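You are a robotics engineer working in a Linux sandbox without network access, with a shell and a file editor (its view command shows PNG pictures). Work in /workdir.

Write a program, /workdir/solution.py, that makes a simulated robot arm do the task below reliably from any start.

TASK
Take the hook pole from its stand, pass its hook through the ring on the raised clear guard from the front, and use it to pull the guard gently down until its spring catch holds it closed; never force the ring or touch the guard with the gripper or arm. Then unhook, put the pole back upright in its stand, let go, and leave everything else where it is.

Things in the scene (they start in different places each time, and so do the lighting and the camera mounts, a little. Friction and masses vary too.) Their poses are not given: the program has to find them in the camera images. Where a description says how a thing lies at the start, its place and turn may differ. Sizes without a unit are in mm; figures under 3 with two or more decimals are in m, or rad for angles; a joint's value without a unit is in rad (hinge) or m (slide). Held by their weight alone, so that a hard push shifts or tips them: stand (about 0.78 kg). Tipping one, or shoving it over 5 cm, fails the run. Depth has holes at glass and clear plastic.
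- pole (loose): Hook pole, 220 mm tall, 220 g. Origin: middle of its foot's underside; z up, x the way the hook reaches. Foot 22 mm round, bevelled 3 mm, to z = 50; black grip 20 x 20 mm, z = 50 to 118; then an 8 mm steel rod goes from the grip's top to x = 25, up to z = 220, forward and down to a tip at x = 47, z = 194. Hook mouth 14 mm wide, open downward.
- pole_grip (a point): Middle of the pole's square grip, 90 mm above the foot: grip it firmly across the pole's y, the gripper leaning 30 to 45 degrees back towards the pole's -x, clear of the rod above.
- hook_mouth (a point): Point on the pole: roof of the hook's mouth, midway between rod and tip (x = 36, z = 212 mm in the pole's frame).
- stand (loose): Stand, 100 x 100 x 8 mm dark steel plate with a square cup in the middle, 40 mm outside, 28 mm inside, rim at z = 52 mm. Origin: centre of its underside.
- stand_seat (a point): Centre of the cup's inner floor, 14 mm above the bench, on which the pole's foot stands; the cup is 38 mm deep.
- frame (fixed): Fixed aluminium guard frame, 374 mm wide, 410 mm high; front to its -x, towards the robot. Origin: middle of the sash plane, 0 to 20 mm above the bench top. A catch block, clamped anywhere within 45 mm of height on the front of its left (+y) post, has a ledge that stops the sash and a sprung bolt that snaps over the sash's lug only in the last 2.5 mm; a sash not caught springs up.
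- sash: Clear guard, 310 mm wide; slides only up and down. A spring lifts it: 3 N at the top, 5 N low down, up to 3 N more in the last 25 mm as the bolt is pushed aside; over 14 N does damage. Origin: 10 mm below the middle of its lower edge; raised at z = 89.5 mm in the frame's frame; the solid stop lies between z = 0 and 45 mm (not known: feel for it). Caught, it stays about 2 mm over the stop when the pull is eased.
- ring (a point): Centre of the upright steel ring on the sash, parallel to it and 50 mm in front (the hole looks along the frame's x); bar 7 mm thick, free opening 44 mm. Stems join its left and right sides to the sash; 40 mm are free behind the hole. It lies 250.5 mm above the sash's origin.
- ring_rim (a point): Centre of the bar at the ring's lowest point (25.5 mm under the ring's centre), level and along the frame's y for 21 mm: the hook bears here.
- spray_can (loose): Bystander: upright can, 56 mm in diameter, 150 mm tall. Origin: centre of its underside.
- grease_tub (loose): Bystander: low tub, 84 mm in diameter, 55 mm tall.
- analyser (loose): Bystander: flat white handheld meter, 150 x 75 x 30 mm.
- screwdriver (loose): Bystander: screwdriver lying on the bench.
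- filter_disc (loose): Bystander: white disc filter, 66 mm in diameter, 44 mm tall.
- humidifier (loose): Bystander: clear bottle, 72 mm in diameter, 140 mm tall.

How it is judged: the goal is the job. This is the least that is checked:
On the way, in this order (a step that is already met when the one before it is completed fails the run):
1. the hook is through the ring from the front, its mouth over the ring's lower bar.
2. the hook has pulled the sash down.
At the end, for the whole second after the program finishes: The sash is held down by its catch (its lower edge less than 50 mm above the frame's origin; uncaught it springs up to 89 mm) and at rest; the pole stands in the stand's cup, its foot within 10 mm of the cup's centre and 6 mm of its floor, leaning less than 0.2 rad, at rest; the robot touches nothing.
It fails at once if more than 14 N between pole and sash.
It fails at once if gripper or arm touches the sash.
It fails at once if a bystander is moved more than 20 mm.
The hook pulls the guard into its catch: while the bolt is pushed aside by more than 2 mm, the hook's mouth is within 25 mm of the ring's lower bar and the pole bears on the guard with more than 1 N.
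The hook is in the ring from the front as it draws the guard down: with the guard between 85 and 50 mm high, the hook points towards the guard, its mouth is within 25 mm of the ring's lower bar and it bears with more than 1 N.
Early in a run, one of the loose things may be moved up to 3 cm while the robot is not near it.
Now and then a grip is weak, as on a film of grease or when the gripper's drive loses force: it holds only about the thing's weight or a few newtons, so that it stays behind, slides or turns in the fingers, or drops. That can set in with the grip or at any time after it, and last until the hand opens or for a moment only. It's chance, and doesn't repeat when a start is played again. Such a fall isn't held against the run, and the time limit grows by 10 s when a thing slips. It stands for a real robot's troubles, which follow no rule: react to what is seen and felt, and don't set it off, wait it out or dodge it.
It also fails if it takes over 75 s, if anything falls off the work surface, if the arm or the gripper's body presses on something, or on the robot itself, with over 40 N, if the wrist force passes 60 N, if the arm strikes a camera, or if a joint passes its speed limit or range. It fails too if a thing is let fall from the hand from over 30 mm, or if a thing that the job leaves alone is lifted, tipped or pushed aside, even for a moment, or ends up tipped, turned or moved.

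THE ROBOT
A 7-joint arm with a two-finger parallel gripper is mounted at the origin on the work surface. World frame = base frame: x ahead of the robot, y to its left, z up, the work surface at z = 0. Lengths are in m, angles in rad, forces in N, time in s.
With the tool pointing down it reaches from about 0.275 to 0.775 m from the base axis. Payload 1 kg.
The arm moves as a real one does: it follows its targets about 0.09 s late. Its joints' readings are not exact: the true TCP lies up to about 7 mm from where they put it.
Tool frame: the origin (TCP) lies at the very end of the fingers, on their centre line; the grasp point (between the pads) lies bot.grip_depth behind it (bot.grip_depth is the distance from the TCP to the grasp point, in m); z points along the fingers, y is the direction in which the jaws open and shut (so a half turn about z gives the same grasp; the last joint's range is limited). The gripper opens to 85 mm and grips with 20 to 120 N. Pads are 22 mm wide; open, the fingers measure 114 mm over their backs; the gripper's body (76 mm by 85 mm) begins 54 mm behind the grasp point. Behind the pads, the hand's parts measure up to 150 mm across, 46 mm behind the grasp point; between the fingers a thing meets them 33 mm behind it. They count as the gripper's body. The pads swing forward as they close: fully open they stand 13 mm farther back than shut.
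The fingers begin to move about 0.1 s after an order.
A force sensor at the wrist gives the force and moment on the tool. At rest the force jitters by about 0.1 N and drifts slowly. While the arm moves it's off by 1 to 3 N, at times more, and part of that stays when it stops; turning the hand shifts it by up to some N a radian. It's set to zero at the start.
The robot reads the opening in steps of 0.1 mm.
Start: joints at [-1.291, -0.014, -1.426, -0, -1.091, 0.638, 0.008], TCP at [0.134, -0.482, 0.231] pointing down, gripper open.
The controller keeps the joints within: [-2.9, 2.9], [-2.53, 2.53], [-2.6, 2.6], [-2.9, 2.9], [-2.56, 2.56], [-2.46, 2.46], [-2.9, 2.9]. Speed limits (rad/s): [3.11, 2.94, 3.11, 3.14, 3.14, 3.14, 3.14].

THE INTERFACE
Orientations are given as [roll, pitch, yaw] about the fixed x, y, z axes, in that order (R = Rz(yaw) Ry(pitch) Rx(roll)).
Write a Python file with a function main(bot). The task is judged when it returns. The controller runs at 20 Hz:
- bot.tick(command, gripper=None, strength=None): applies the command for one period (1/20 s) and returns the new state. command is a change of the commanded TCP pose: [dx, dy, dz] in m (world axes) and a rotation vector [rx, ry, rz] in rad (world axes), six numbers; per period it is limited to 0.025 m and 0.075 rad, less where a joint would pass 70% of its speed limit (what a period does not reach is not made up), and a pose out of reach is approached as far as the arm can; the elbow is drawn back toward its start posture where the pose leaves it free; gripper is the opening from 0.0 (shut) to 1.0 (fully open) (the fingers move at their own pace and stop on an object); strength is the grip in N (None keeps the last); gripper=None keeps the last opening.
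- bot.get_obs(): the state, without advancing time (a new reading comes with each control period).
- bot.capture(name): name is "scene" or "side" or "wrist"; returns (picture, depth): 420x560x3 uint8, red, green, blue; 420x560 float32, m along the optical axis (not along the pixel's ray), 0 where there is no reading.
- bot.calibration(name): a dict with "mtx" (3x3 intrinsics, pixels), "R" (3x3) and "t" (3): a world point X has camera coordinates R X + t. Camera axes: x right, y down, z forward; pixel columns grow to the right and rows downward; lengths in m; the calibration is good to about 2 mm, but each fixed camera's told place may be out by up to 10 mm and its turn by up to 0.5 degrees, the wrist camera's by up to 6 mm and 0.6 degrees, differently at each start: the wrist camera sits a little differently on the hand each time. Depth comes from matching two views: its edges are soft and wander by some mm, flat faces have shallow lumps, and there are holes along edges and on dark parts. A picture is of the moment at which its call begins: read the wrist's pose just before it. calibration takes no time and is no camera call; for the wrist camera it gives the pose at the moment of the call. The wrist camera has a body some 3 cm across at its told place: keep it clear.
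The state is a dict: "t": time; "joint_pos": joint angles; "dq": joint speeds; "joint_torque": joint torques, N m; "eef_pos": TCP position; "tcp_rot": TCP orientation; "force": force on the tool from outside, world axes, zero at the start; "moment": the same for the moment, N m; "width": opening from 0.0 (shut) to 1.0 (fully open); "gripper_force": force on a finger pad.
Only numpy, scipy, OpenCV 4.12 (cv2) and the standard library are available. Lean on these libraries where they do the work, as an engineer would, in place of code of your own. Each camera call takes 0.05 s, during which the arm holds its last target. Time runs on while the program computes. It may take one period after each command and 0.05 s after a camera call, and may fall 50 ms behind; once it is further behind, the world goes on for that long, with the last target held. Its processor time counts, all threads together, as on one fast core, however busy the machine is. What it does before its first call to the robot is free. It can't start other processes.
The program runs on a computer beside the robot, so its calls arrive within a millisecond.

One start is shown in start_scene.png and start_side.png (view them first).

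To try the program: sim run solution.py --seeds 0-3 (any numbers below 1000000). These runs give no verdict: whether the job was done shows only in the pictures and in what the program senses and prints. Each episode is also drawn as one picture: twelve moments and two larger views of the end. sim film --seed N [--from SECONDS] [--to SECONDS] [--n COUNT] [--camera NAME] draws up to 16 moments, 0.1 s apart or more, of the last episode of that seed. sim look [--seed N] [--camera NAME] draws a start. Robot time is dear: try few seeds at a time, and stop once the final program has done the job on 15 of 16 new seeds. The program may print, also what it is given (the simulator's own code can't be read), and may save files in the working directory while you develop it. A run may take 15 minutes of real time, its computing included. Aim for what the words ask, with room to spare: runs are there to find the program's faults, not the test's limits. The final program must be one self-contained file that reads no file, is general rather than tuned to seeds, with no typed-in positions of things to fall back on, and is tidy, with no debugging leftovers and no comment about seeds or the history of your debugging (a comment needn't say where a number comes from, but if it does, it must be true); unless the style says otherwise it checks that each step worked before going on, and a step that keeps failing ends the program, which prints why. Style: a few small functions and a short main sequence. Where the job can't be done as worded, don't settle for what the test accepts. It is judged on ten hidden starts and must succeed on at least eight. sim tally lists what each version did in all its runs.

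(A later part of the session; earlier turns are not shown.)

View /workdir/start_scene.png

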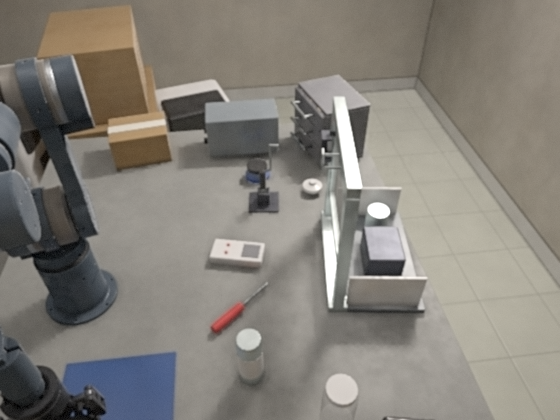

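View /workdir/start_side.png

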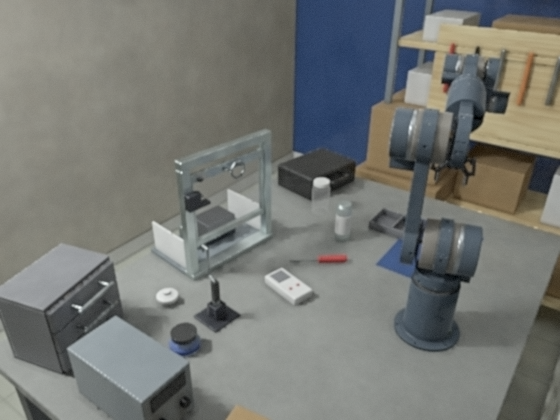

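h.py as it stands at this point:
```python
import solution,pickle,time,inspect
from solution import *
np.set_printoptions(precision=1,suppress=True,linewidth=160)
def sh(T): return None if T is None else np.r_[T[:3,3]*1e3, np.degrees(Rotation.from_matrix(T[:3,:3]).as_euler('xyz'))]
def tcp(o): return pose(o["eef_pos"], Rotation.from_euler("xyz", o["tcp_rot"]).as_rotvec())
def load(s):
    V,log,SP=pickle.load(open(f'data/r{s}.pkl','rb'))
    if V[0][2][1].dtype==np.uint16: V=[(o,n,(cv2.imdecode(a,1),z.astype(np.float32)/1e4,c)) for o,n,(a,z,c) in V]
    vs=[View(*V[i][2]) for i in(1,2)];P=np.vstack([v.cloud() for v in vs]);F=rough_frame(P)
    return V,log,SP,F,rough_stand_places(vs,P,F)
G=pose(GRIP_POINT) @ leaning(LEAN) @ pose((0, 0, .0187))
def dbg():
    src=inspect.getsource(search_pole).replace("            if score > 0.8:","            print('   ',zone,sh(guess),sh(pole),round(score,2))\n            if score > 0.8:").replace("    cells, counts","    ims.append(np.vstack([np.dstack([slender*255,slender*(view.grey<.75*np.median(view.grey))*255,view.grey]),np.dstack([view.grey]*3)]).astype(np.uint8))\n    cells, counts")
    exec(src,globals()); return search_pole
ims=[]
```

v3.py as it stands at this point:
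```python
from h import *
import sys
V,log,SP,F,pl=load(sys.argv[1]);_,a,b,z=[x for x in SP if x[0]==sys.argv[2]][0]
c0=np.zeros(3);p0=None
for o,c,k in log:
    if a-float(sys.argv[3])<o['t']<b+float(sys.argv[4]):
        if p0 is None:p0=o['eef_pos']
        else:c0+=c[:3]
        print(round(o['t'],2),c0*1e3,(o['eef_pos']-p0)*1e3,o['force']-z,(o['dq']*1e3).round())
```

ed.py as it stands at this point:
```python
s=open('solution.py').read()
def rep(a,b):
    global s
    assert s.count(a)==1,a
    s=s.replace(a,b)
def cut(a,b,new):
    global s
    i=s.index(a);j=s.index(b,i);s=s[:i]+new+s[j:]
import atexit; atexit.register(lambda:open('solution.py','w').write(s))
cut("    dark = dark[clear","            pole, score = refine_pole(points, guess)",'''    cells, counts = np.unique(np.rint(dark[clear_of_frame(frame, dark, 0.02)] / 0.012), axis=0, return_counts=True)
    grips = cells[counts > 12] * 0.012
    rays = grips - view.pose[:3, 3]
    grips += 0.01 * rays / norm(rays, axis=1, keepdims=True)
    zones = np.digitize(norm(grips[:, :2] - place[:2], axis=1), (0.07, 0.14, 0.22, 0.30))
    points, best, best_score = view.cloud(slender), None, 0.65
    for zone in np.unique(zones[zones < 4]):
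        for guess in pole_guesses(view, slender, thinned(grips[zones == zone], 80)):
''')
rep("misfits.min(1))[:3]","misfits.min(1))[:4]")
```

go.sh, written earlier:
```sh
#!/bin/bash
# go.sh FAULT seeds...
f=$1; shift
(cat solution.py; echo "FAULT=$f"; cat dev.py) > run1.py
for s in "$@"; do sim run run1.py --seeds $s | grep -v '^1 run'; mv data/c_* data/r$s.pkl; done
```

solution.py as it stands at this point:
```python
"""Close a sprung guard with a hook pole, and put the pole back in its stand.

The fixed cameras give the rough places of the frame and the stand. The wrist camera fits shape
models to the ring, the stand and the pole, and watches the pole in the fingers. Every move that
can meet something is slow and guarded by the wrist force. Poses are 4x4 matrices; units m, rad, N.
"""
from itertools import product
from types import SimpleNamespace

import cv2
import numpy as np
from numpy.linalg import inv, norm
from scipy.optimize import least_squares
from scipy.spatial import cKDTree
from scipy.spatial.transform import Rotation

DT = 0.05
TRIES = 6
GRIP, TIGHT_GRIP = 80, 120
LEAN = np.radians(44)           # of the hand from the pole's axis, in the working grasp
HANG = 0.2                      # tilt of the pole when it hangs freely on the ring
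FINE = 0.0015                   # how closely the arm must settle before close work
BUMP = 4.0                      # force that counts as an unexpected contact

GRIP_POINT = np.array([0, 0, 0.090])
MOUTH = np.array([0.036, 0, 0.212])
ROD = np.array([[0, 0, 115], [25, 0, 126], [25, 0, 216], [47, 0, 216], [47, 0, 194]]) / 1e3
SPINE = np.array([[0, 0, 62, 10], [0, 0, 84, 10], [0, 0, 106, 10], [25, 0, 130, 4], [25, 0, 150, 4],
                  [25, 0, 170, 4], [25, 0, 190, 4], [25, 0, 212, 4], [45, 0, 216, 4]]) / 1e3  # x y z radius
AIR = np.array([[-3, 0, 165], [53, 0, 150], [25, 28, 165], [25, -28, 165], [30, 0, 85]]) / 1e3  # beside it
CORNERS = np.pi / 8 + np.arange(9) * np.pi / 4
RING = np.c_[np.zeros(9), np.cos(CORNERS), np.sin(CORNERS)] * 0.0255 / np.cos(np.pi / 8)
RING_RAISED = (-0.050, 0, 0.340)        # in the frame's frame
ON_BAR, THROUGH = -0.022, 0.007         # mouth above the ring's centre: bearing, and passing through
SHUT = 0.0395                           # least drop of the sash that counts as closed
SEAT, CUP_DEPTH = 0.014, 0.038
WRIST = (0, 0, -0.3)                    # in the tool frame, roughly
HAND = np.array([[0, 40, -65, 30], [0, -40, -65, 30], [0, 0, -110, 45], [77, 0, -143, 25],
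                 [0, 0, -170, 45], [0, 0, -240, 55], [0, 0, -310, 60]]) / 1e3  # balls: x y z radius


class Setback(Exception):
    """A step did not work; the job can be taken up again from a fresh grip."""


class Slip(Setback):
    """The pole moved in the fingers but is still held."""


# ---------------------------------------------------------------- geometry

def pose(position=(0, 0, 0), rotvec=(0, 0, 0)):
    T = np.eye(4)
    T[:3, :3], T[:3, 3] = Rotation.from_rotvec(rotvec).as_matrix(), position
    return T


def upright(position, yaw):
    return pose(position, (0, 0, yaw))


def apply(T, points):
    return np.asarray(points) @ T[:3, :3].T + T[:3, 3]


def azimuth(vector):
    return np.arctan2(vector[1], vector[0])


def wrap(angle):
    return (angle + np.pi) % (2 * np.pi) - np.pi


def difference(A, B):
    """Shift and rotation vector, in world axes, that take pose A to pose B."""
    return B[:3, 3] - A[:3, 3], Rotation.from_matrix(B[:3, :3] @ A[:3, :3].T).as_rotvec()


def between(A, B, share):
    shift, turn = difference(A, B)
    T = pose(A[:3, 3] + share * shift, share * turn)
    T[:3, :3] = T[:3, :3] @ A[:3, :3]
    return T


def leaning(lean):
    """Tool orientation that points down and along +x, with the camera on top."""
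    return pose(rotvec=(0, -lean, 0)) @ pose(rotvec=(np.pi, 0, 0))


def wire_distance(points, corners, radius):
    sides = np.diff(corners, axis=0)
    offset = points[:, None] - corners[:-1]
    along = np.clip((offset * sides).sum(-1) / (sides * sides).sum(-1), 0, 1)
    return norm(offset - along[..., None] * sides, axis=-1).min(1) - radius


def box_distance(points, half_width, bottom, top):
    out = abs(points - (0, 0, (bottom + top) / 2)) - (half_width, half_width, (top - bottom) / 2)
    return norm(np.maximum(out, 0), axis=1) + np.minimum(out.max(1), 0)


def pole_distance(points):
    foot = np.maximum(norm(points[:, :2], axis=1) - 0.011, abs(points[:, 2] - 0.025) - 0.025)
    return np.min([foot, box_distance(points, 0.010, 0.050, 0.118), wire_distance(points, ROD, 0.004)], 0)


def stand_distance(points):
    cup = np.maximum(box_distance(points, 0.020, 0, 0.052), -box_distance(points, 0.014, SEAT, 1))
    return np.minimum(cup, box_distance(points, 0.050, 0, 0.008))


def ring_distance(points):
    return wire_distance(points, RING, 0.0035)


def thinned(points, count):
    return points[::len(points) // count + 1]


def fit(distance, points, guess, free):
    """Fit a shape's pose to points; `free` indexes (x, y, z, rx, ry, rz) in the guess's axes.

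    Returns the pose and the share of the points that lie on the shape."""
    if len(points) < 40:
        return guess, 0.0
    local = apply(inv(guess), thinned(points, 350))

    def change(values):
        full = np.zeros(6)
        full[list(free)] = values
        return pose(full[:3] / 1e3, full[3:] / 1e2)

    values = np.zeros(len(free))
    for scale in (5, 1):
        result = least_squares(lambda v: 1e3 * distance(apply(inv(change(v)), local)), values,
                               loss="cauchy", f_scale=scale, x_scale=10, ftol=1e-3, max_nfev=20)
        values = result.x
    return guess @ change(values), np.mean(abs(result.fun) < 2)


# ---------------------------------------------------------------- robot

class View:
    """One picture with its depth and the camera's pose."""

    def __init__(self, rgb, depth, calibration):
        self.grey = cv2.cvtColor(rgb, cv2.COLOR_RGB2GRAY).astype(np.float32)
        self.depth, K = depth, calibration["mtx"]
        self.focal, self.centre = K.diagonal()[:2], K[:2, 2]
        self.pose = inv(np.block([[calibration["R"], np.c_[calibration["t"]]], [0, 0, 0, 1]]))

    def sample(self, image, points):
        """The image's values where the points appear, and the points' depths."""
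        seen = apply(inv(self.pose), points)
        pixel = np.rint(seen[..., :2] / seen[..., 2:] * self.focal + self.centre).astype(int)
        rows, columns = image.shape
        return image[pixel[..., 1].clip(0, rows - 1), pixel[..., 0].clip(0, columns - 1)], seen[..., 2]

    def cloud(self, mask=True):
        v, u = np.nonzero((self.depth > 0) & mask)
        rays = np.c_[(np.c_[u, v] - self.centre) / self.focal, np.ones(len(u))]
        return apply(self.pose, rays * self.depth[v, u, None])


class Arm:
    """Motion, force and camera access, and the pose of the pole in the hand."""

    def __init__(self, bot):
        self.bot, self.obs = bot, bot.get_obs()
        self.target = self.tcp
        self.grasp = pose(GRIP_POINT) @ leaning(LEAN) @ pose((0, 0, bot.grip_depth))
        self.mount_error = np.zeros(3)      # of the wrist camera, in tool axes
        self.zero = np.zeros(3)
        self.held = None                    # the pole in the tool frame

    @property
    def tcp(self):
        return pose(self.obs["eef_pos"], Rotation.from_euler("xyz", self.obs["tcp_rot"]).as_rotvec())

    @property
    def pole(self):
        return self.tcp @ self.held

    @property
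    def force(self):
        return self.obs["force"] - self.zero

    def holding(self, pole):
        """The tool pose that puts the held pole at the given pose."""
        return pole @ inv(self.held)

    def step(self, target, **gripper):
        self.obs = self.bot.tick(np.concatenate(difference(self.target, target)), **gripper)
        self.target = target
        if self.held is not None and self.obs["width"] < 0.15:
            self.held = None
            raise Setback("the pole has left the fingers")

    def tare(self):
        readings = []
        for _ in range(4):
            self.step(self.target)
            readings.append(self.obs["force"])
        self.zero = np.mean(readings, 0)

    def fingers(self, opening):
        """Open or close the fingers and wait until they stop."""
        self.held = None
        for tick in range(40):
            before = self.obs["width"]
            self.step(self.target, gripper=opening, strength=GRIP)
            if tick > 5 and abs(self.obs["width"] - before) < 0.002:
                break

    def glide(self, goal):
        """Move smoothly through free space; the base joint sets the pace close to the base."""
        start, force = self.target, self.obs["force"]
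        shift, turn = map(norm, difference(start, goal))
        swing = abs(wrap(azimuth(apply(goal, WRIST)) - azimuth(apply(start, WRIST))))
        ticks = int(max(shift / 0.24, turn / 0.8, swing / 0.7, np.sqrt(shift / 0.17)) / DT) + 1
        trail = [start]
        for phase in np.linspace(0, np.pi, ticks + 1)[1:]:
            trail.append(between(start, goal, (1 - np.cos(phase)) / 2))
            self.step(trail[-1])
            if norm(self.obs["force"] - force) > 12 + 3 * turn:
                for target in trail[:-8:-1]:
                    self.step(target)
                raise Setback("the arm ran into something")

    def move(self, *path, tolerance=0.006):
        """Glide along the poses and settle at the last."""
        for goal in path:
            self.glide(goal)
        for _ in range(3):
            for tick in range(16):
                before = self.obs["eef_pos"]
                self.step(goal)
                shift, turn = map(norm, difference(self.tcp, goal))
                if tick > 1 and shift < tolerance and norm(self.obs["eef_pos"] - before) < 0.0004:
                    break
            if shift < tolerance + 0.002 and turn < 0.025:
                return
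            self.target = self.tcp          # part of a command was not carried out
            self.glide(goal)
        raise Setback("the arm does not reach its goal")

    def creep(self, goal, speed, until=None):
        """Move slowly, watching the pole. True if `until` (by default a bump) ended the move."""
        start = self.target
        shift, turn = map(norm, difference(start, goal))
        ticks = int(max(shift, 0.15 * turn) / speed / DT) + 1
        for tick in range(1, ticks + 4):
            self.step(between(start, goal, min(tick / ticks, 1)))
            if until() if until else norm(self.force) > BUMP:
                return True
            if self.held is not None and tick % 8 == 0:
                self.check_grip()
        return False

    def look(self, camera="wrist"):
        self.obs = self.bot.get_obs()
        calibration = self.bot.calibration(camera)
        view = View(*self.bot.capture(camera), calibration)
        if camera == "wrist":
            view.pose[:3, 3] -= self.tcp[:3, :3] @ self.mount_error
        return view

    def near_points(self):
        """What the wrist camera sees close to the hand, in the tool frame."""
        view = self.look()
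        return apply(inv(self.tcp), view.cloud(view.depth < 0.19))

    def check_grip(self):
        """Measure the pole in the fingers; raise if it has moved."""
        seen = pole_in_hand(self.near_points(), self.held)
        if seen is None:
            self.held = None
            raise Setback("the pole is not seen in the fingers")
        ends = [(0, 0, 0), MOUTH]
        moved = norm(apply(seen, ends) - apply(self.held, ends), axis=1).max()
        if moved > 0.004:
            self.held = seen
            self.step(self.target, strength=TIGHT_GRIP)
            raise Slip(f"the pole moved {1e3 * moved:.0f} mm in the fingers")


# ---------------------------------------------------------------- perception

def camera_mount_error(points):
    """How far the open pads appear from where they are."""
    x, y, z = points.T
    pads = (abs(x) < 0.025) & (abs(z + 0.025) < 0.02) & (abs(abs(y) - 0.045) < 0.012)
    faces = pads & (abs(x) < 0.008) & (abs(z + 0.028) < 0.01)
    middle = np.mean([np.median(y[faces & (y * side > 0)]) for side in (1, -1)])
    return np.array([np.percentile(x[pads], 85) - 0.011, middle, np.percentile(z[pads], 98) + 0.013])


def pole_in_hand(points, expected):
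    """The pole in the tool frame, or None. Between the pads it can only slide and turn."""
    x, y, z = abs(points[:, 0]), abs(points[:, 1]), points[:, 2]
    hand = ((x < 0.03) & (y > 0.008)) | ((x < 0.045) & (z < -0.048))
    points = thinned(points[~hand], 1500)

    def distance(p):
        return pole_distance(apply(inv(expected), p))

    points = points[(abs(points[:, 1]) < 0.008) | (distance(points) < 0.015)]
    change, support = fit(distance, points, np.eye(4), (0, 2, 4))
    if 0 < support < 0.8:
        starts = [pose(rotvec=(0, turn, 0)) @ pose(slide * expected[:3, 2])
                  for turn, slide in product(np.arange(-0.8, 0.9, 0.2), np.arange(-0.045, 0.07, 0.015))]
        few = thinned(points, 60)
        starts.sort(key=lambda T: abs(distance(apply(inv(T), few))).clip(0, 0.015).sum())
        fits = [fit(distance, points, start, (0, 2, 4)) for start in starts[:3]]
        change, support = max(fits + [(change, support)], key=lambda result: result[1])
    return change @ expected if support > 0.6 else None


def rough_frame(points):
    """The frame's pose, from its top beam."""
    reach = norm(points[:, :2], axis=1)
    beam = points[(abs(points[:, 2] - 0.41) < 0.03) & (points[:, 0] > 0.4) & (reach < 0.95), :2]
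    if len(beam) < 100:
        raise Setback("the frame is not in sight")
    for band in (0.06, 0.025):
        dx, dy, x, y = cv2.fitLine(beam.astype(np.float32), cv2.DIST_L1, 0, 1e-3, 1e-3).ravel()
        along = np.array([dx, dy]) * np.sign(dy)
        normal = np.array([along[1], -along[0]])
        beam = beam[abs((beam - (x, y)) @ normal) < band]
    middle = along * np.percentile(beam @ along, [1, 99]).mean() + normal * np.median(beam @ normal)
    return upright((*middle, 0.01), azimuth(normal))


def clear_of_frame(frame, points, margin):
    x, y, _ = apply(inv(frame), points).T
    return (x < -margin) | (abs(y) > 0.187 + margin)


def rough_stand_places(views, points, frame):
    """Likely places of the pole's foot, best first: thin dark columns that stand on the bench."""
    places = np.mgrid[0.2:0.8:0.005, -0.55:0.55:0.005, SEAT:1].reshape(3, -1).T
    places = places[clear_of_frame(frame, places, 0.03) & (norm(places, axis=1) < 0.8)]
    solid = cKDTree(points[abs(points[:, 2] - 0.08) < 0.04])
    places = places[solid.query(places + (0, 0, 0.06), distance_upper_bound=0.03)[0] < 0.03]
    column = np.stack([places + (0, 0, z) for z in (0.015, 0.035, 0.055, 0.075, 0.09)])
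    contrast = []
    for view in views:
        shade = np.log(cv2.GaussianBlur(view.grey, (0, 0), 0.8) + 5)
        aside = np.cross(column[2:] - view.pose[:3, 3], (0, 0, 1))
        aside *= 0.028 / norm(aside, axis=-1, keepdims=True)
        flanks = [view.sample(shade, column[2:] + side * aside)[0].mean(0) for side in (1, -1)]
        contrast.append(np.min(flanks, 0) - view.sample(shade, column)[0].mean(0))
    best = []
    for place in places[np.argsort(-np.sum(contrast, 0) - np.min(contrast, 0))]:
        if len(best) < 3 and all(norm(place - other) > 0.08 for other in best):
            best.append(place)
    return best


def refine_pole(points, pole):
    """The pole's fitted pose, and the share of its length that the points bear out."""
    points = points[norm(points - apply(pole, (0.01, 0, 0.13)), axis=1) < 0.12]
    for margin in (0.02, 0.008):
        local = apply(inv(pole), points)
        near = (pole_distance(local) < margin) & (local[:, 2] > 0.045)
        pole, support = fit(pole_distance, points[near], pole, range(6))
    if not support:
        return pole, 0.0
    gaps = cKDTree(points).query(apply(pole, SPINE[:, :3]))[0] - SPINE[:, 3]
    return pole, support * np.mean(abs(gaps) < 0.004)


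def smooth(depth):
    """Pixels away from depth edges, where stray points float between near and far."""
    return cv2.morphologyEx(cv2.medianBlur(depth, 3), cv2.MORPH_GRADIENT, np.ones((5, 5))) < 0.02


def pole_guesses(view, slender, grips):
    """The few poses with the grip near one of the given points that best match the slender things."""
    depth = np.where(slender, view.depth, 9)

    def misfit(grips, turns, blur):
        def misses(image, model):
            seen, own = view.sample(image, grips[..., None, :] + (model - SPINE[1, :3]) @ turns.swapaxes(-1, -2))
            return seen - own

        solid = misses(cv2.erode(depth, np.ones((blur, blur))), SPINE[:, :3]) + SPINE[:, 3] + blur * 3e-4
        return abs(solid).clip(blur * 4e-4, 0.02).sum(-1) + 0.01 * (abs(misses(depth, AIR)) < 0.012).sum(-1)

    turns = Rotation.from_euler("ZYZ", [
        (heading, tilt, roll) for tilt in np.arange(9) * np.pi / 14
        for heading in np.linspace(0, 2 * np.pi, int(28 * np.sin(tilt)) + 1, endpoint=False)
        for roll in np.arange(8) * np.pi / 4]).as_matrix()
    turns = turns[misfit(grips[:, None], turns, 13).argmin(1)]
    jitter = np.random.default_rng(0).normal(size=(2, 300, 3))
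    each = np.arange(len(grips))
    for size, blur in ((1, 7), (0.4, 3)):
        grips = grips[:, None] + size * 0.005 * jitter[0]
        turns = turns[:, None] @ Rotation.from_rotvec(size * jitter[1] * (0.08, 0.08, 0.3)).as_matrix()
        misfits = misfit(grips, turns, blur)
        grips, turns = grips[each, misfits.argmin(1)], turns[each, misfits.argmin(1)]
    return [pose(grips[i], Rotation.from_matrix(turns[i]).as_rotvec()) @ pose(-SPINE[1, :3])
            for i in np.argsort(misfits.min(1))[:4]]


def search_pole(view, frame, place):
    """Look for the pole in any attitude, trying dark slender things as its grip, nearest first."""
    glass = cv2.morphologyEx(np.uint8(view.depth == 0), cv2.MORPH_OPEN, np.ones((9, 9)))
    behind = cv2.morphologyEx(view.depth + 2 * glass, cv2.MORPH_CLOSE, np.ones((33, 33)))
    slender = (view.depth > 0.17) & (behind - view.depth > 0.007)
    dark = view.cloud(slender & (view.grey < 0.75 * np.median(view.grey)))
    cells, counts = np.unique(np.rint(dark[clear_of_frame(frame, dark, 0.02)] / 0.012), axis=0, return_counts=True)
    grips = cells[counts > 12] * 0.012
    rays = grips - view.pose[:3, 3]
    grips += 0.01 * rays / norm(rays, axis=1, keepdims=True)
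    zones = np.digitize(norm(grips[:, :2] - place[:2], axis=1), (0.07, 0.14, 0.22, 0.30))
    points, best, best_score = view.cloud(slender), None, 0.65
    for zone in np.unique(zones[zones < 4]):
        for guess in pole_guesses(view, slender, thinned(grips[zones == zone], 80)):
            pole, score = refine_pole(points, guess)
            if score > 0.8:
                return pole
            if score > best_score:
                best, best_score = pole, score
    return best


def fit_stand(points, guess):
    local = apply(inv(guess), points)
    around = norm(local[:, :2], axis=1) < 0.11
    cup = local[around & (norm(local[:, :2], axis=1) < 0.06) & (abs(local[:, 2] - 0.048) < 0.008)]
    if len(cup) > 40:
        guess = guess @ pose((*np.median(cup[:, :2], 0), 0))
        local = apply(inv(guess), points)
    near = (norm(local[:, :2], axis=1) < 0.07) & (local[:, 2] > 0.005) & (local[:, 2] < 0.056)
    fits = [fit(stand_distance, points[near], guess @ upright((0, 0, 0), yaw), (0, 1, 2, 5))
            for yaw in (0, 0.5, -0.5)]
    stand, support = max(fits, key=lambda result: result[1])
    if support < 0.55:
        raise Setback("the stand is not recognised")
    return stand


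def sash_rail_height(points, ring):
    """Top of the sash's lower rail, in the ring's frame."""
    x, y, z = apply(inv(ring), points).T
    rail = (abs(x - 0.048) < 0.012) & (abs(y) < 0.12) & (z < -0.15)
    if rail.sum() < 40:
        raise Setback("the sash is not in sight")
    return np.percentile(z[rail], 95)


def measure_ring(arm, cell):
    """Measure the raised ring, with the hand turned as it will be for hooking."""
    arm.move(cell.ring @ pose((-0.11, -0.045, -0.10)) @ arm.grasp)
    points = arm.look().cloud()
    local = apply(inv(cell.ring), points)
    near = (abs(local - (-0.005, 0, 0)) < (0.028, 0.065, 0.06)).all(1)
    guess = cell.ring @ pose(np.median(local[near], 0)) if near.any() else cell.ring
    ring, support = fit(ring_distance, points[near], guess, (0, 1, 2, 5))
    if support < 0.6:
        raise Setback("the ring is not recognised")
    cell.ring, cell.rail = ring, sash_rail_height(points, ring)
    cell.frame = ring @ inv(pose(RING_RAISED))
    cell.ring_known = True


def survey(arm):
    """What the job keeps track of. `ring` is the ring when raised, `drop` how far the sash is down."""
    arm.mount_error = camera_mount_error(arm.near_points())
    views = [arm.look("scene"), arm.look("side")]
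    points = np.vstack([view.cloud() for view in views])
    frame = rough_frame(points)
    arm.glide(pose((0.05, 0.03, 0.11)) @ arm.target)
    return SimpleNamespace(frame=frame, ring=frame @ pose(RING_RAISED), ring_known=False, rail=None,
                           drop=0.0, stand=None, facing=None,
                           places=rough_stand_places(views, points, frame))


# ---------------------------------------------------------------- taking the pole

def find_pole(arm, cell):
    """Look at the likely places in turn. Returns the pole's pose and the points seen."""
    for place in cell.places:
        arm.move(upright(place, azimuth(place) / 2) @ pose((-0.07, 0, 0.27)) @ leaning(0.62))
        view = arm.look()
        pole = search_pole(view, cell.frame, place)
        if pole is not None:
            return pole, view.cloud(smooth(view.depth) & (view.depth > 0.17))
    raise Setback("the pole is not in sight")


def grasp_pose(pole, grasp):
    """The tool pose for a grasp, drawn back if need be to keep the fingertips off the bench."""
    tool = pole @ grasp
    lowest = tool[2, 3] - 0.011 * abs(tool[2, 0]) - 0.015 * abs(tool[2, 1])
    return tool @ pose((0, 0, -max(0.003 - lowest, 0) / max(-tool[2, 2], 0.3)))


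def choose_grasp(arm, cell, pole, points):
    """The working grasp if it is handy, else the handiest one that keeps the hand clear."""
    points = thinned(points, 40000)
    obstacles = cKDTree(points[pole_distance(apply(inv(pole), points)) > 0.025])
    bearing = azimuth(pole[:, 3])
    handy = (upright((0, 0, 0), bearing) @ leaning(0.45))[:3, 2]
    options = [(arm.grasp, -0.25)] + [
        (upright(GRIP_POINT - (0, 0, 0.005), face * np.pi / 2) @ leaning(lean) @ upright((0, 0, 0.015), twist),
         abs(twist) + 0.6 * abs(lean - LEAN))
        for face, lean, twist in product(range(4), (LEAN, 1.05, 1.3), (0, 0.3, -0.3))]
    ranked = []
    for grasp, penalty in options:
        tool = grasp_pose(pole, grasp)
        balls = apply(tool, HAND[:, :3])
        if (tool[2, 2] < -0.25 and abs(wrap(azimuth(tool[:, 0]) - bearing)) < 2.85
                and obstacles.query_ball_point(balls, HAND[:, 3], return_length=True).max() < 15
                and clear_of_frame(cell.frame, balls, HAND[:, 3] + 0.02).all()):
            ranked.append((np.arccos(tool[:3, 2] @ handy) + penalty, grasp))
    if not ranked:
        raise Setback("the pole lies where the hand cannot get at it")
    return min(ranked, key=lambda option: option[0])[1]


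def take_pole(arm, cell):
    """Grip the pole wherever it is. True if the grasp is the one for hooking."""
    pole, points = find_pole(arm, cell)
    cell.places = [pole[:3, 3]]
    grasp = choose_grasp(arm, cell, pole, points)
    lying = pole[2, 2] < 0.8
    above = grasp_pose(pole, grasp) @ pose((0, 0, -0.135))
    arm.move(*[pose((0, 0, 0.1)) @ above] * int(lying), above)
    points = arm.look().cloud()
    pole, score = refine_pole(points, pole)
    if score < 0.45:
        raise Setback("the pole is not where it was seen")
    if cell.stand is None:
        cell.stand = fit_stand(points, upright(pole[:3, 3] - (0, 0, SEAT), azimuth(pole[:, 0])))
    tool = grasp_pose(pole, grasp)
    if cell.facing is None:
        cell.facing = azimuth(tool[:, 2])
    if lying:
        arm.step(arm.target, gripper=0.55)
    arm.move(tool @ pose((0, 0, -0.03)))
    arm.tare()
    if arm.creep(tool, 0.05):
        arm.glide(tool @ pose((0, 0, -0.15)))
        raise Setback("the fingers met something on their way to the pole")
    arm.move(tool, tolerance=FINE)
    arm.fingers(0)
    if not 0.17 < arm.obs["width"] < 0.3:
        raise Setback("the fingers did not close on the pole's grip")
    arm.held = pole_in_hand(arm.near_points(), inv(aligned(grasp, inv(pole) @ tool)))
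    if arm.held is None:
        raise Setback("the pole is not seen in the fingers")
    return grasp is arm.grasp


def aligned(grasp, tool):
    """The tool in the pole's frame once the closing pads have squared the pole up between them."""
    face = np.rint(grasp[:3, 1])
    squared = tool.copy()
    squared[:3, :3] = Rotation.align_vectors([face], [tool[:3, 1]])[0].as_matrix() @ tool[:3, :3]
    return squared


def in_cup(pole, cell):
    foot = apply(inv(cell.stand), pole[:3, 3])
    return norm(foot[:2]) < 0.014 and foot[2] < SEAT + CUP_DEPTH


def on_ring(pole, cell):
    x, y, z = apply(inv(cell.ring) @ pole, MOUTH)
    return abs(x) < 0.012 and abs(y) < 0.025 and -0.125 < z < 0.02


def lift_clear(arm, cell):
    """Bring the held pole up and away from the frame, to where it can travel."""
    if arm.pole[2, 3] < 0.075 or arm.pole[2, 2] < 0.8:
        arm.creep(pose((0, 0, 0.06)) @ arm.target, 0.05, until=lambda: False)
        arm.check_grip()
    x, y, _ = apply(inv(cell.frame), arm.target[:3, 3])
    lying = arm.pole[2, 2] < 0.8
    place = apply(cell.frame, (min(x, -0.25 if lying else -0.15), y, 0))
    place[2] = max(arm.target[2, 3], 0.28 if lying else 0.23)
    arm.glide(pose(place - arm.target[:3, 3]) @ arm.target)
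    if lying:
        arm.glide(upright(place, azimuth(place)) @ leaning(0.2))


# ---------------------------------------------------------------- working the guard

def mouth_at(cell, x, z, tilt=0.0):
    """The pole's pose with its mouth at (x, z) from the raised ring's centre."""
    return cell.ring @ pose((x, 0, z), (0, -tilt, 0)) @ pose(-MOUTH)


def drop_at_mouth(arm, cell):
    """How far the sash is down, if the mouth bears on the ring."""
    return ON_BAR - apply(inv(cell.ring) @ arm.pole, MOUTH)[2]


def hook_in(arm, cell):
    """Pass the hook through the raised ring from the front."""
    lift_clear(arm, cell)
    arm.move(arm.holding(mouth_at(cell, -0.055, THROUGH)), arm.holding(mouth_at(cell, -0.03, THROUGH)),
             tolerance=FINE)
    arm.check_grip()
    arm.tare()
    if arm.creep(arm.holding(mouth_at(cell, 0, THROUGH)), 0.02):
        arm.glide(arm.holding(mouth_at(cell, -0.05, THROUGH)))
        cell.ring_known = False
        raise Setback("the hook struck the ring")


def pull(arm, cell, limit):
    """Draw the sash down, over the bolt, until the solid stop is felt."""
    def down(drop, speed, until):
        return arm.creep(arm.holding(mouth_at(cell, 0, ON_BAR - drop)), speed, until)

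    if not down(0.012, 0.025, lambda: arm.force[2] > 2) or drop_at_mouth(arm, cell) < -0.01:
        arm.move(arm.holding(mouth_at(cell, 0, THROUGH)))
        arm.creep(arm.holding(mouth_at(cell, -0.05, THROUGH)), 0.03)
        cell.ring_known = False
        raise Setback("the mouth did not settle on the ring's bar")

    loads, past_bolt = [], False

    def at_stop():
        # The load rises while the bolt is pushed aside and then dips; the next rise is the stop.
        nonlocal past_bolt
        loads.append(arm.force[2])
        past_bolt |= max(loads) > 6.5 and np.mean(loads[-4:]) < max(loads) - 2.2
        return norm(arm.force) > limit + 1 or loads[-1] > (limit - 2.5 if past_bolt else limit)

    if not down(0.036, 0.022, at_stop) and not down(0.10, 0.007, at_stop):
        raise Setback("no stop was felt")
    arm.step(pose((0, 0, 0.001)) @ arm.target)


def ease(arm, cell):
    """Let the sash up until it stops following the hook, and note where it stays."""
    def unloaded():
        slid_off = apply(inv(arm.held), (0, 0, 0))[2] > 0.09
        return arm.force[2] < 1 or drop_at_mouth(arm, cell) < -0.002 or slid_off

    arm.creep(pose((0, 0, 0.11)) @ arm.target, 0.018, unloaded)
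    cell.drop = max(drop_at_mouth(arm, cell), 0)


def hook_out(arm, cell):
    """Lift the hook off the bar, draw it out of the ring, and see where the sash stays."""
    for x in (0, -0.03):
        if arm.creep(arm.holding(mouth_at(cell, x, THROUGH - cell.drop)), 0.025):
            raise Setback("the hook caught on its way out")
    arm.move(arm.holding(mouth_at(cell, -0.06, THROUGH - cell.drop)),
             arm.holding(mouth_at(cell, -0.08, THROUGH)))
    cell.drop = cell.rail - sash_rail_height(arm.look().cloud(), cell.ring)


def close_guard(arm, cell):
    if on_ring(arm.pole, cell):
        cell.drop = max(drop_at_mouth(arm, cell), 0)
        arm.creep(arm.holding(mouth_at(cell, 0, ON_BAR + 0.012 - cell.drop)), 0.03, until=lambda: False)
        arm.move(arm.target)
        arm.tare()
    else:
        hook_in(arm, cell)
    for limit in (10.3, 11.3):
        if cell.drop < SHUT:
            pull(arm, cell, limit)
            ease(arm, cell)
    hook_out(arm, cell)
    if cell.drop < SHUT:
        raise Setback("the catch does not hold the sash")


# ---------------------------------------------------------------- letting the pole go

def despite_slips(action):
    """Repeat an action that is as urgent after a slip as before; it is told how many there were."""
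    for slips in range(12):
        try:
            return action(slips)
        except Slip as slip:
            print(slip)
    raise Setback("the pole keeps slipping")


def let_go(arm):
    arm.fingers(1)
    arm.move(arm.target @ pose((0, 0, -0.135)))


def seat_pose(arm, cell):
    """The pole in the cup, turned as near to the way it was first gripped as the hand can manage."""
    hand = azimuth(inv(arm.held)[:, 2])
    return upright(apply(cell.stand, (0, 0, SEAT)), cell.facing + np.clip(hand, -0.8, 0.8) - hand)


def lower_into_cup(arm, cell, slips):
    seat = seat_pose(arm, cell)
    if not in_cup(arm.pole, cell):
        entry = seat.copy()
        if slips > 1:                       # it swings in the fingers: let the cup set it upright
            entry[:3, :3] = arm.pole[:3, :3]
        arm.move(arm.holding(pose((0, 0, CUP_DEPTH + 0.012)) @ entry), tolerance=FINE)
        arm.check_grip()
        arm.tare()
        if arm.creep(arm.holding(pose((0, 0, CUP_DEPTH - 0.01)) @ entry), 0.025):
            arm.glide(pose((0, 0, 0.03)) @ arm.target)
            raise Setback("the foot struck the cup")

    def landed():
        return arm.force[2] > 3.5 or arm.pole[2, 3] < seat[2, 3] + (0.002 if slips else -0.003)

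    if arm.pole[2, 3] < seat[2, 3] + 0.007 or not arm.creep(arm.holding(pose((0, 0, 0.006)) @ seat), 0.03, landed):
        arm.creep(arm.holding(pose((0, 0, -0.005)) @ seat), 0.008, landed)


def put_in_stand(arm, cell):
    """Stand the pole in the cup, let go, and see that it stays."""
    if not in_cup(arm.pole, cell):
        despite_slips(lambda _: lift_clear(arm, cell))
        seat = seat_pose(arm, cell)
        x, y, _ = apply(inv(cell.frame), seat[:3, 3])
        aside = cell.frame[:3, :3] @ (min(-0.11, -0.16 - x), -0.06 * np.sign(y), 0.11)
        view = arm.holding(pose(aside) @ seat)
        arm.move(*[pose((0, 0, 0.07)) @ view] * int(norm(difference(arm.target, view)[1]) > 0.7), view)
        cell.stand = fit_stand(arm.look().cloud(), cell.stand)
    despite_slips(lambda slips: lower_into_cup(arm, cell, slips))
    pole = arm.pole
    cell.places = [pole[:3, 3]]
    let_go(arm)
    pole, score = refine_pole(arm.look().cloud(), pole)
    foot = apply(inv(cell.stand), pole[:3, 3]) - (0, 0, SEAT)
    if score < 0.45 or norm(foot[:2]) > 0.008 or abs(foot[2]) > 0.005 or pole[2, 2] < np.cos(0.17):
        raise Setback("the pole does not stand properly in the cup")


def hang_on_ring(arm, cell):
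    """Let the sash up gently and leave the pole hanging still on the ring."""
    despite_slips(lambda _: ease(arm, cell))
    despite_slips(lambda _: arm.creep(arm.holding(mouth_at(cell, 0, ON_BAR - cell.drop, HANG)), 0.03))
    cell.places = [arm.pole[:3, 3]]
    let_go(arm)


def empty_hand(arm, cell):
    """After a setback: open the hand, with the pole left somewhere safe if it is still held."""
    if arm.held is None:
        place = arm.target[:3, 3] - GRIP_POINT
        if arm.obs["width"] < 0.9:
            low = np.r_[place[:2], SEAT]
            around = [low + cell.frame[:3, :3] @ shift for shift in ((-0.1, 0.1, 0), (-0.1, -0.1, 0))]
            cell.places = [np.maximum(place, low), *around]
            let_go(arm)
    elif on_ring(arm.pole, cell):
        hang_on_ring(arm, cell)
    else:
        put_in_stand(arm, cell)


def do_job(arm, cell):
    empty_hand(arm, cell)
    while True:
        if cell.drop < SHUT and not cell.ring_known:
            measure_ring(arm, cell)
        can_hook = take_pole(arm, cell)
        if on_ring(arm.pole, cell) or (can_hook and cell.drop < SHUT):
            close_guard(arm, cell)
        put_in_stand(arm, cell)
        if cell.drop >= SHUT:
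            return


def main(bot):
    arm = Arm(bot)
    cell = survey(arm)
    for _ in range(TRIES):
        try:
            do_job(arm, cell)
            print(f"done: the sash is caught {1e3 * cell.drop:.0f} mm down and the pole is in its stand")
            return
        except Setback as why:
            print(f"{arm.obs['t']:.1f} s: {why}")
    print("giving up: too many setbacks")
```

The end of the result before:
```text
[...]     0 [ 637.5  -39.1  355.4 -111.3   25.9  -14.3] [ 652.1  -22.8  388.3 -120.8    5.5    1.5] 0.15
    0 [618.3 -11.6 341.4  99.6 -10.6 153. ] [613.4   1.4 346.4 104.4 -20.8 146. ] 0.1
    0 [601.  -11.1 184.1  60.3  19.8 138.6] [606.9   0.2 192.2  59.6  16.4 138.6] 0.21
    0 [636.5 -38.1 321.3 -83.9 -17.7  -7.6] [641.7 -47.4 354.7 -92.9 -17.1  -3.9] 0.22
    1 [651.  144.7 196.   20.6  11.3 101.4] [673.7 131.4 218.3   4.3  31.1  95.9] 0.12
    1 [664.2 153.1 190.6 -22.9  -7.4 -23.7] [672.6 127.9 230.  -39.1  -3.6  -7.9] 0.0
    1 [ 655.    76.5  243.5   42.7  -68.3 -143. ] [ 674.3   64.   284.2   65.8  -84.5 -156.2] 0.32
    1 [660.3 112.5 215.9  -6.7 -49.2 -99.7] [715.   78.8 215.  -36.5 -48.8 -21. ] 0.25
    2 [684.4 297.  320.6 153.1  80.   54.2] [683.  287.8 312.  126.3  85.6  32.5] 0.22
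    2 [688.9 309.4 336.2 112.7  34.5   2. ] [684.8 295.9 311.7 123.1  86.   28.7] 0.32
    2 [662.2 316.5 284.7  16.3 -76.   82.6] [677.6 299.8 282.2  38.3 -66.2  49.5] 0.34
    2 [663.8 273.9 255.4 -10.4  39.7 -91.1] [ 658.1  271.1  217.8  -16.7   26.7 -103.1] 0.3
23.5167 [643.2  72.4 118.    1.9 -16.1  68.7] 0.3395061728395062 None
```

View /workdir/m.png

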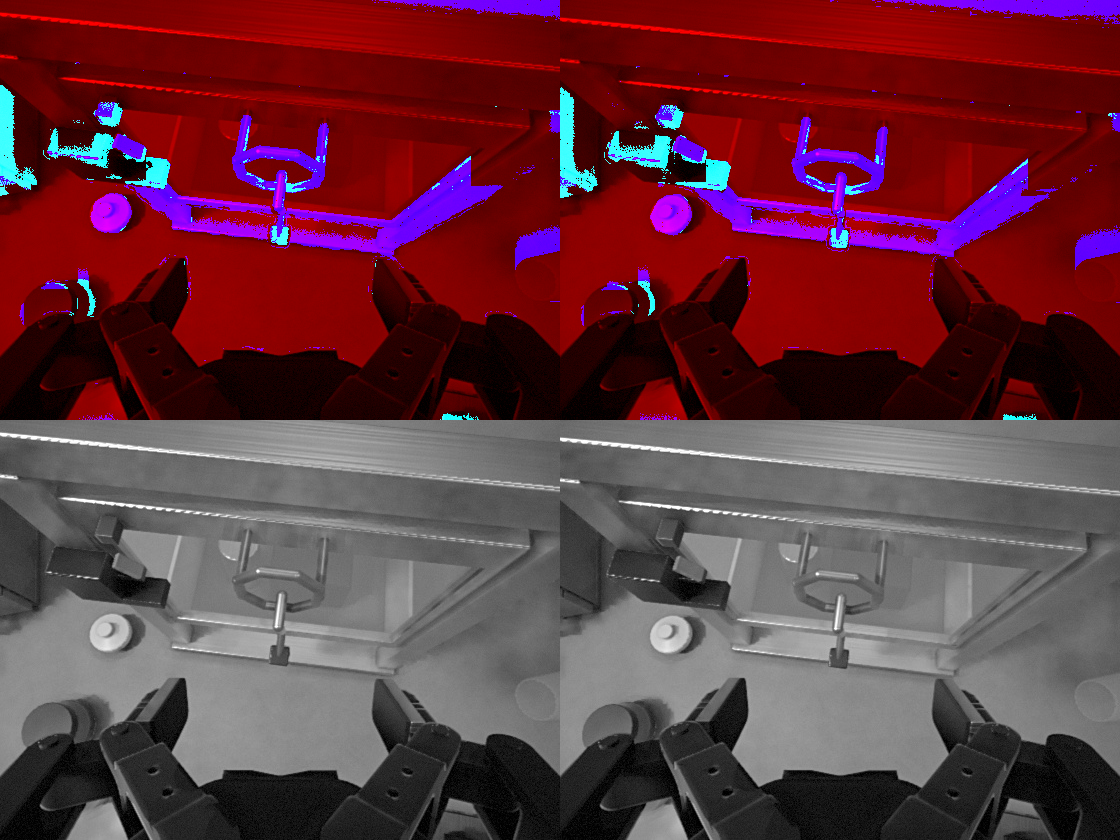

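```bash
cd /workdir; cat > v3.py <<'E'
from h import *
import sys
V,log,SP,F,pl=load(sys.argv[1]);last=None
for o,c,k in log:
    if last is None or abs(o['gripper_force']-last)>2 or k.get('strength')==120: print(round(o['t'],2),round(o['gripper_force'],1),round(o['width'],3),k,o['force']);last=o['gripper_force']
E
python3 v3.py hang
```

```text
0.2 0.0 1.0 {} [-0.1 -0.1  0.2]
9.55 7.3 0.237 {'gripper': 0, 'strength': 80} [-7.  -3.7 -2.9]
9.6 78.2 0.222 {'gripper': 0, 'strength': 80} [-4.  -2.3 -4.1]
9.85 45.4 0.228 {} [-4.  -1.4 -4.8]
9.9 39.9 0.228 {} [-4.3 -0.4 -5. ]
18.05 38.8 0.228 {'strength': 120} [-2.5 -1.4 -1.3]
20.05 0.0 0.298 {'gripper': 1, 'strength': 80} [-5.  -2.2 -3.9]
```

```bash
cd /workdir; cat ed0.py - > ed.py <<'E'
rep('''        self.held = None                    # the pole in the tool frame
''','''        self.held = None                    # the pole in the tool frame
        self.firm = False                   # the pads have pressed with full force since they closed
''')
rep('''        if self.held is not None and self.obs["width"] < 0.15:
            self.held = None
            raise Setback("the pole has left the fingers")
''','''        if self.held is None:
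            return
        if self.obs["width"] < 0.15:
            self.held = None
            raise Setback("the pole has left the fingers")
        if self.firm and self.obs["gripper_force"] < 0.75 * GRIP:
            self.firm = False
            raise Slip("the grip has weakened")
''')
rep('''        self.held = None
        for tick in range(40):''','''        self.held, self.firm = None, True
        for tick in range(40):''')
rep('"""The pole moved in the fingers but is still held."""','"""The pole is still in the fingers, but it has moved or the grip has weakened."""')
cut("    loads, past_bolt = [], False","    if not down(0.036",'''    loads, dip = [], []

    def at_stop():
        # The load rises while the bolt is pushed aside and then dips; the next rise is the stop.
        loads.append(arm.force[2])
        if dip or (max(loads) > 6.5 and np.mean(loads[-4:]) < max(loads) - 2.2):
            dip.append(loads[-1])
        rising = trust_dip and len(dip) > 20 and min(dip[-2:]) > np.median(dip) + 1.5
        return rising or loads[-1] > (10 if trust_dip else 10.8) or norm(arm.force) > 11.5

''')
rep("def pull(arm, cell, limit):","def pull(arm, cell, trust_dip):")
rep("for limit in (10.3, 11.3):","for trust_dip in (True, False):");rep("pull(arm, cell, limit)\n","pull(arm, cell, trust_dip)\n")
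rep("down(0.10, 0.007, at_stop)","down(0.10, 0.006, at_stop)")
rep("pose((0, 0, 0.001)) @ arm.target","pose((0, 0, 0.003)) @ arm.target")
cut("def find_pole","def grasp_pose",'''def find_pole(arm, cell):
    """Look at the likely places in turn. Returns the pole's pose and the points seen."""
    for place in cell.places:
        above = upright(place, azimuth(place) / 2) @ pose((-0.07, 0, 0.27)) @ leaning(0.62)
        above[:3, 3] = set_back(cell.frame, above[:3, 3], 0.14)
        arm.move(above)
        view = arm.look()
        pole = search_pole(view, cell.frame, place)
        if pole is not None:
            return pole, surroundings(view)
    raise Setback("the pole is not in sight")


def see_pole(arm, expected):
    """Look for the pole near a known pose, until it is seen to be still. None if it is not there."""
    pole = None
    for _ in range(12):
        before, view = pole, arm.look()
        pole, score = refine_pole(view.cloud(), expected if before is None else before)
        if score < 0.45:
            return None
        if before is not None and norm(apply(pole, GRIP_POINT) - apply(before, GRIP_POINT)) < 0.002:
            break
    return pole, surroundings(view)


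''')
cut("def smooth(","def pole_guesses",'''def surroundings(view):
    """The wrist camera's points, without the hand and the strays that float at depth edges."""
    step = cv2.morphologyEx(cv2.medianBlur(view.depth, 3), cv2.MORPH_GRADIENT, np.ones((5, 5)))
    return view.cloud((step < 0.02) & (view.depth > 0.17))


''')
rep("def rough_stand_places",'''def set_back(frame, point, distance):
    """The point, moved if need be to at least the given distance in front of the sash plane."""
    x, y, z = apply(inv(frame), point)
    return apply(frame, (min(x, -distance), y, z))


def rough_stand_places''')
cut("def take_pole","    if cell.stand is None",'''def take_pole(arm, cell):
    """Grip the pole wherever it is. True if the grasp is the one for hooking."""
    (pole, points), cell.seen = cell.seen or find_pole(arm, cell), None
    cell.places = [np.r_[pole[:2, 3], SEAT]]
    grasp = choose_grasp(arm, cell, pole, points)
    lying = pole[2, 2] < 0.8
    arm.move(*over_the_top(arm.target, grasp_pose(pole, grasp) @ pose((0, 0, -STAND_OFF))))
    seen = see_pole(arm, pole)
    if seen is None:
        raise Setback("the pole is not where it was seen")
    pole, points = seen
''')
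rep("def take_pole",'''def over_the_top(start, goal):
    """A path to the goal that makes any large turn of the hand high up."""
    if norm(difference(start, goal)[1]) < 0.7:
        return [goal]
    return [pose((0, 0, max(0.3 - T[2, 3], 0))) @ T for T in (start, goal)] + [goal]


def take_pole''')
rep("tool @ pose((0, 0, -0.15))","tool @ pose((0, 0, -STAND_OFF))")
rep("HANG = 0.2 ","STAND_OFF = 0.135               # from a grasp, back along the fingers, to where the whole pole is in view\nHANG = 0.2 ")
rep("stand=None, facing=None,","stand=None, facing=None, seen=None,")
cut("    x, y, _ = apply(inv(cell.frame), arm.target","    place[2] = max",'''    lying = arm.pole[2, 2] < 0.8
    place = set_back(cell.frame, arm.target[:3, 3], 0.25 if lying else 0.15)
''')
rep("arm.move(arm.target @ pose((0, 0, -0.135)))","arm.move(arm.target @ pose((0, 0, -STAND_OFF)))")
rep("arm.move(*[pose((0, 0, 0.07)) @ view] * int(norm(difference(arm.target, view)[1]) > 0.7), view)","despite_slips(lambda _: arm.move(*over_the_top(arm.target, view)))")
cut("    cell.places = [pole[:3, 3]]\n    let_go","def do_job",'''    cell.places = [apply(cell.stand, (0, 0, SEAT))]
    let_go(arm)
    cell.seen = see_pole(arm, pole)
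    if cell.seen is None:
        raise Setback("the pole is not seen in the cup")
    pole = cell.seen[0]
    foot = apply(inv(cell.stand), pole[:3, 3]) - (0, 0, SEAT)
    if norm(foot[:2]) > 0.008 or abs(foot[2]) > 0.005 or pole[2, 2] < np.cos(0.17):
        raise Setback("the pole does not stand properly in the cup")


def hang_on_ring(arm, cell):
    """Let the sash up gently and leave the pole hanging still on the ring."""
    despite_slips(lambda _: ease(arm, cell))
    hanging = mouth_at(cell, 0, ON_BAR - cell.drop, HANG)
    despite_slips(lambda _: arm.creep(arm.holding(hanging), 0.04))
    let_go(arm)


def look_for_lost_pole(arm, cell):
    """Look on the ring if the hand is by it, and note where on the bench to look otherwise."""
    below = np.r_[arm.target[:2, 3], SEAT]
    shifts = ((0, 0, 0), (-0.12, 0.12, 0), (-0.12, -0.12, 0), (-0.2, 0, 0))
    cell.places = [below + cell.frame[:3, :3] @ shift for shift in shifts]
    x, y, _ = apply(inv(cell.ring), arm.target[:3, 3])
    if x > -0.17 and abs(y) < 0.05:
        cell.drop = max(cell.rail - sash_rail_height(arm.look().cloud(), cell.ring), 0)
        hanging = mouth_at(cell, 0, ON_BAR - cell.drop, HANG)
        arm.move(hanging @ arm.grasp @ pose((0, 0, -STAND_OFF)))
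        cell.seen = see_pole(arm, hanging)


def empty_hand(arm, cell):
    """After a setback: open the hand, with the pole left somewhere safe if it is still held."""
    if arm.held is not None and not on_ring(arm.pole, cell):
        put_in_stand(arm, cell)
    elif arm.held is not None:
        hang_on_ring(arm, cell)
        look_for_lost_pole(arm, cell)
    elif arm.obs["width"] < 0.9:
        lost_at = arm.target[:3, 3]
        let_go(arm)
        look_for_lost_pole(arm, cell, lost_at)


''')
rep('''        hang_on_ring(arm, cell)
        look_for_lost_pole(arm, cell)
    elif arm.obs["width"] < 0.9:
        lost_at = arm.target[:3, 3]
        let_go(arm)
        look_for_lost_pole(arm, cell, lost_at)
''','''        hang_on_ring(arm, cell)
    elif arm.obs["width"] < 0.9:
        let_go_and_look(arm, cell)
''')
rep("arm.creep(arm.holding(hanging), 0.04))\n    let_go(arm)","arm.creep(arm.holding(hanging), 0.04))\n    let_go_and_look(arm, cell)")
rep('''def look_for_lost_pole(arm, cell):
    """Look on the ring if the hand is by it, and note where on the bench to look otherwise."""''','''def let_go_and_look(arm, cell):
    """Open the hand; look for the pole on the ring if that is near, and note where else it may be."""''')
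rep('''    if x > -0.17 and abs(y) < 0.05:''','''    let_go(arm)
    if x > -0.06 and abs(y) < 0.05:''')
rep('''    empty_hand(arm, cell)
    while True:
        if cell.drop < SHUT and not cell.ring_known:
            measure_ring(arm, cell)
        can_hook = take_pole(arm, cell)
        if on_ring(arm.pole, cell) or (can_hook and cell.drop < SHUT):
            close_guard(arm, cell)
        put_in_stand(arm, cell)
        if cell.drop >= SHUT:
            return
''','''    empty_hand(arm, cell)
    while not (cell.drop >= SHUT and cell.seen and stands_in_cup(cell.seen[0], cell)):
        if not cell.ring_known:
            measure_ring(arm, cell)
        can_hook = take_pole(arm, cell)
        if on_ring(arm.pole, cell) or (can_hook and cell.drop < SHUT):
            close_guard(arm, cell)
        put_in_stand(arm, cell)
''')
cut("    if cell.seen is None:\n        raise Setback(\"the pole is not seen in the cup","\n\ndef hang_on",'''    if cell.seen is None or not stands_in_cup(cell.seen[0], cell):
        raise Setback("the pole does not stand properly in the cup")
''')
rep("def on_ring",'''def stands_in_cup(pole, cell):
    foot = apply(inv(cell.stand), pole[:3, 3]) - (0, 0, SEAT)
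    return norm(foot[:2]) < 0.008 and abs(foot[2]) < 0.005 and pole[2, 2] > np.cos(0.17)


def on_ring''')
rep("    cell.ring_known = True","    cell.ring_known, cell.seen = True, None")
E
python3 ed.py; ./go.sh None 5 8; ./go.sh "('hook_in',2.5,0.12,0.25)" 7
```

```text
seed 5: ran (42.08 s, 0.38 s of it while the program computed)
  peaks (forces smoothed over 0.04 s; joint_speed as a share of its limit): {'wrist_N': 9.29, 'joint_speed': 0.71}
  printed:
    done: the sash is caught 65 mm down and the pole is in its stand
    measure_ring:1.1-3.6 find_pole:3.6-5.5 take_pole:3.6-9.7 hook_in:9.7-16.1 pull:16.1-26.0 ease:26.0-26.6 hook_out:26.6-30.6 lower_into_cup:33.8-38.4 let_go:38.4-40.5 put_in_stand:30.6-40.6
    peak [('pull', 8.8), ('ease', 11.8), ('lower_into_cup', 4.1)] q [1.45 1.44 2.53 0.72 1.8  0.82 1.13]
seed 5 drawn, picture: /workdir/pics/film_27_5.png
seed 8: ran (39.85 s, 0.4 s of it while the program computed)
  peaks (forces smoothed over 0.04 s; joint_speed as a share of its limit): {'wrist_N': 7.33, 'joint_speed': 0.45}
  printed:
    done: the sash is caught 60 mm down and the pole is in its stand
    measure_ring:1.1-3.5 find_pole:3.5-5.0 take_pole:3.5-9.2 hook_in:9.2-15.6 pull:15.6-25.4 ease:25.4-25.9 hook_out:25.9-29.9 lower_into_cup:31.6-36.3 let_go:36.3-38.2 put_in_stand:29.9-38.3
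    peak [('pull', 9.2), ('ease', 10.0), ('lower_into_cup', 4.4)] q [1.29 1.06 2.39 0.76 1.29 0.82 1.25]
seed 8 drawn, picture: /workdir/pics/film_28_8.png
seed 7: ran (49.27 s, 0.42 s of it while the program computed)
  peaks (forces smoothed over 0.04 s; joint_speed as a share of its limit): {'wrist_N': 7.93, 'joint_speed': 0.42}
  printed:
    FAULT at 18.2333
    18.4 s: the grip has weakened
    the pole moved 33 mm in the fingers
    done: the sash is caught 52 mm down and the pole is in its stand
    measure_ring:1.1-3.7 find_pole:3.7-5.3 take_pole:3.7-9.4 hook_in:9.4-15.7 pull:15.7-18.4 ease:18.4-18.9 ease:18.9-19.5 let_go:19.9-21.8 hang_on_ring:18.4-22.5 take_pole:22.5-26.3 pull:28.4-34.7 ease:34.7-35.2 hook_out:35.2-39.2 lower_into_cup:40.7-45.8 let_go:45.8-47.6 put_in_stand:39.2-47.7
    peak [('pull', 4.2), ('ease', 4.4), ('ease', 3.9), ('pull', 8.0), ('ease', 10.7), ('lower_into_cup', 4.2)] q [1.29 0.93 2.44 1.09 1.27 0.82 1.31]
seed 7 drawn, picture: /workdir/pics/film_29_7.png
```

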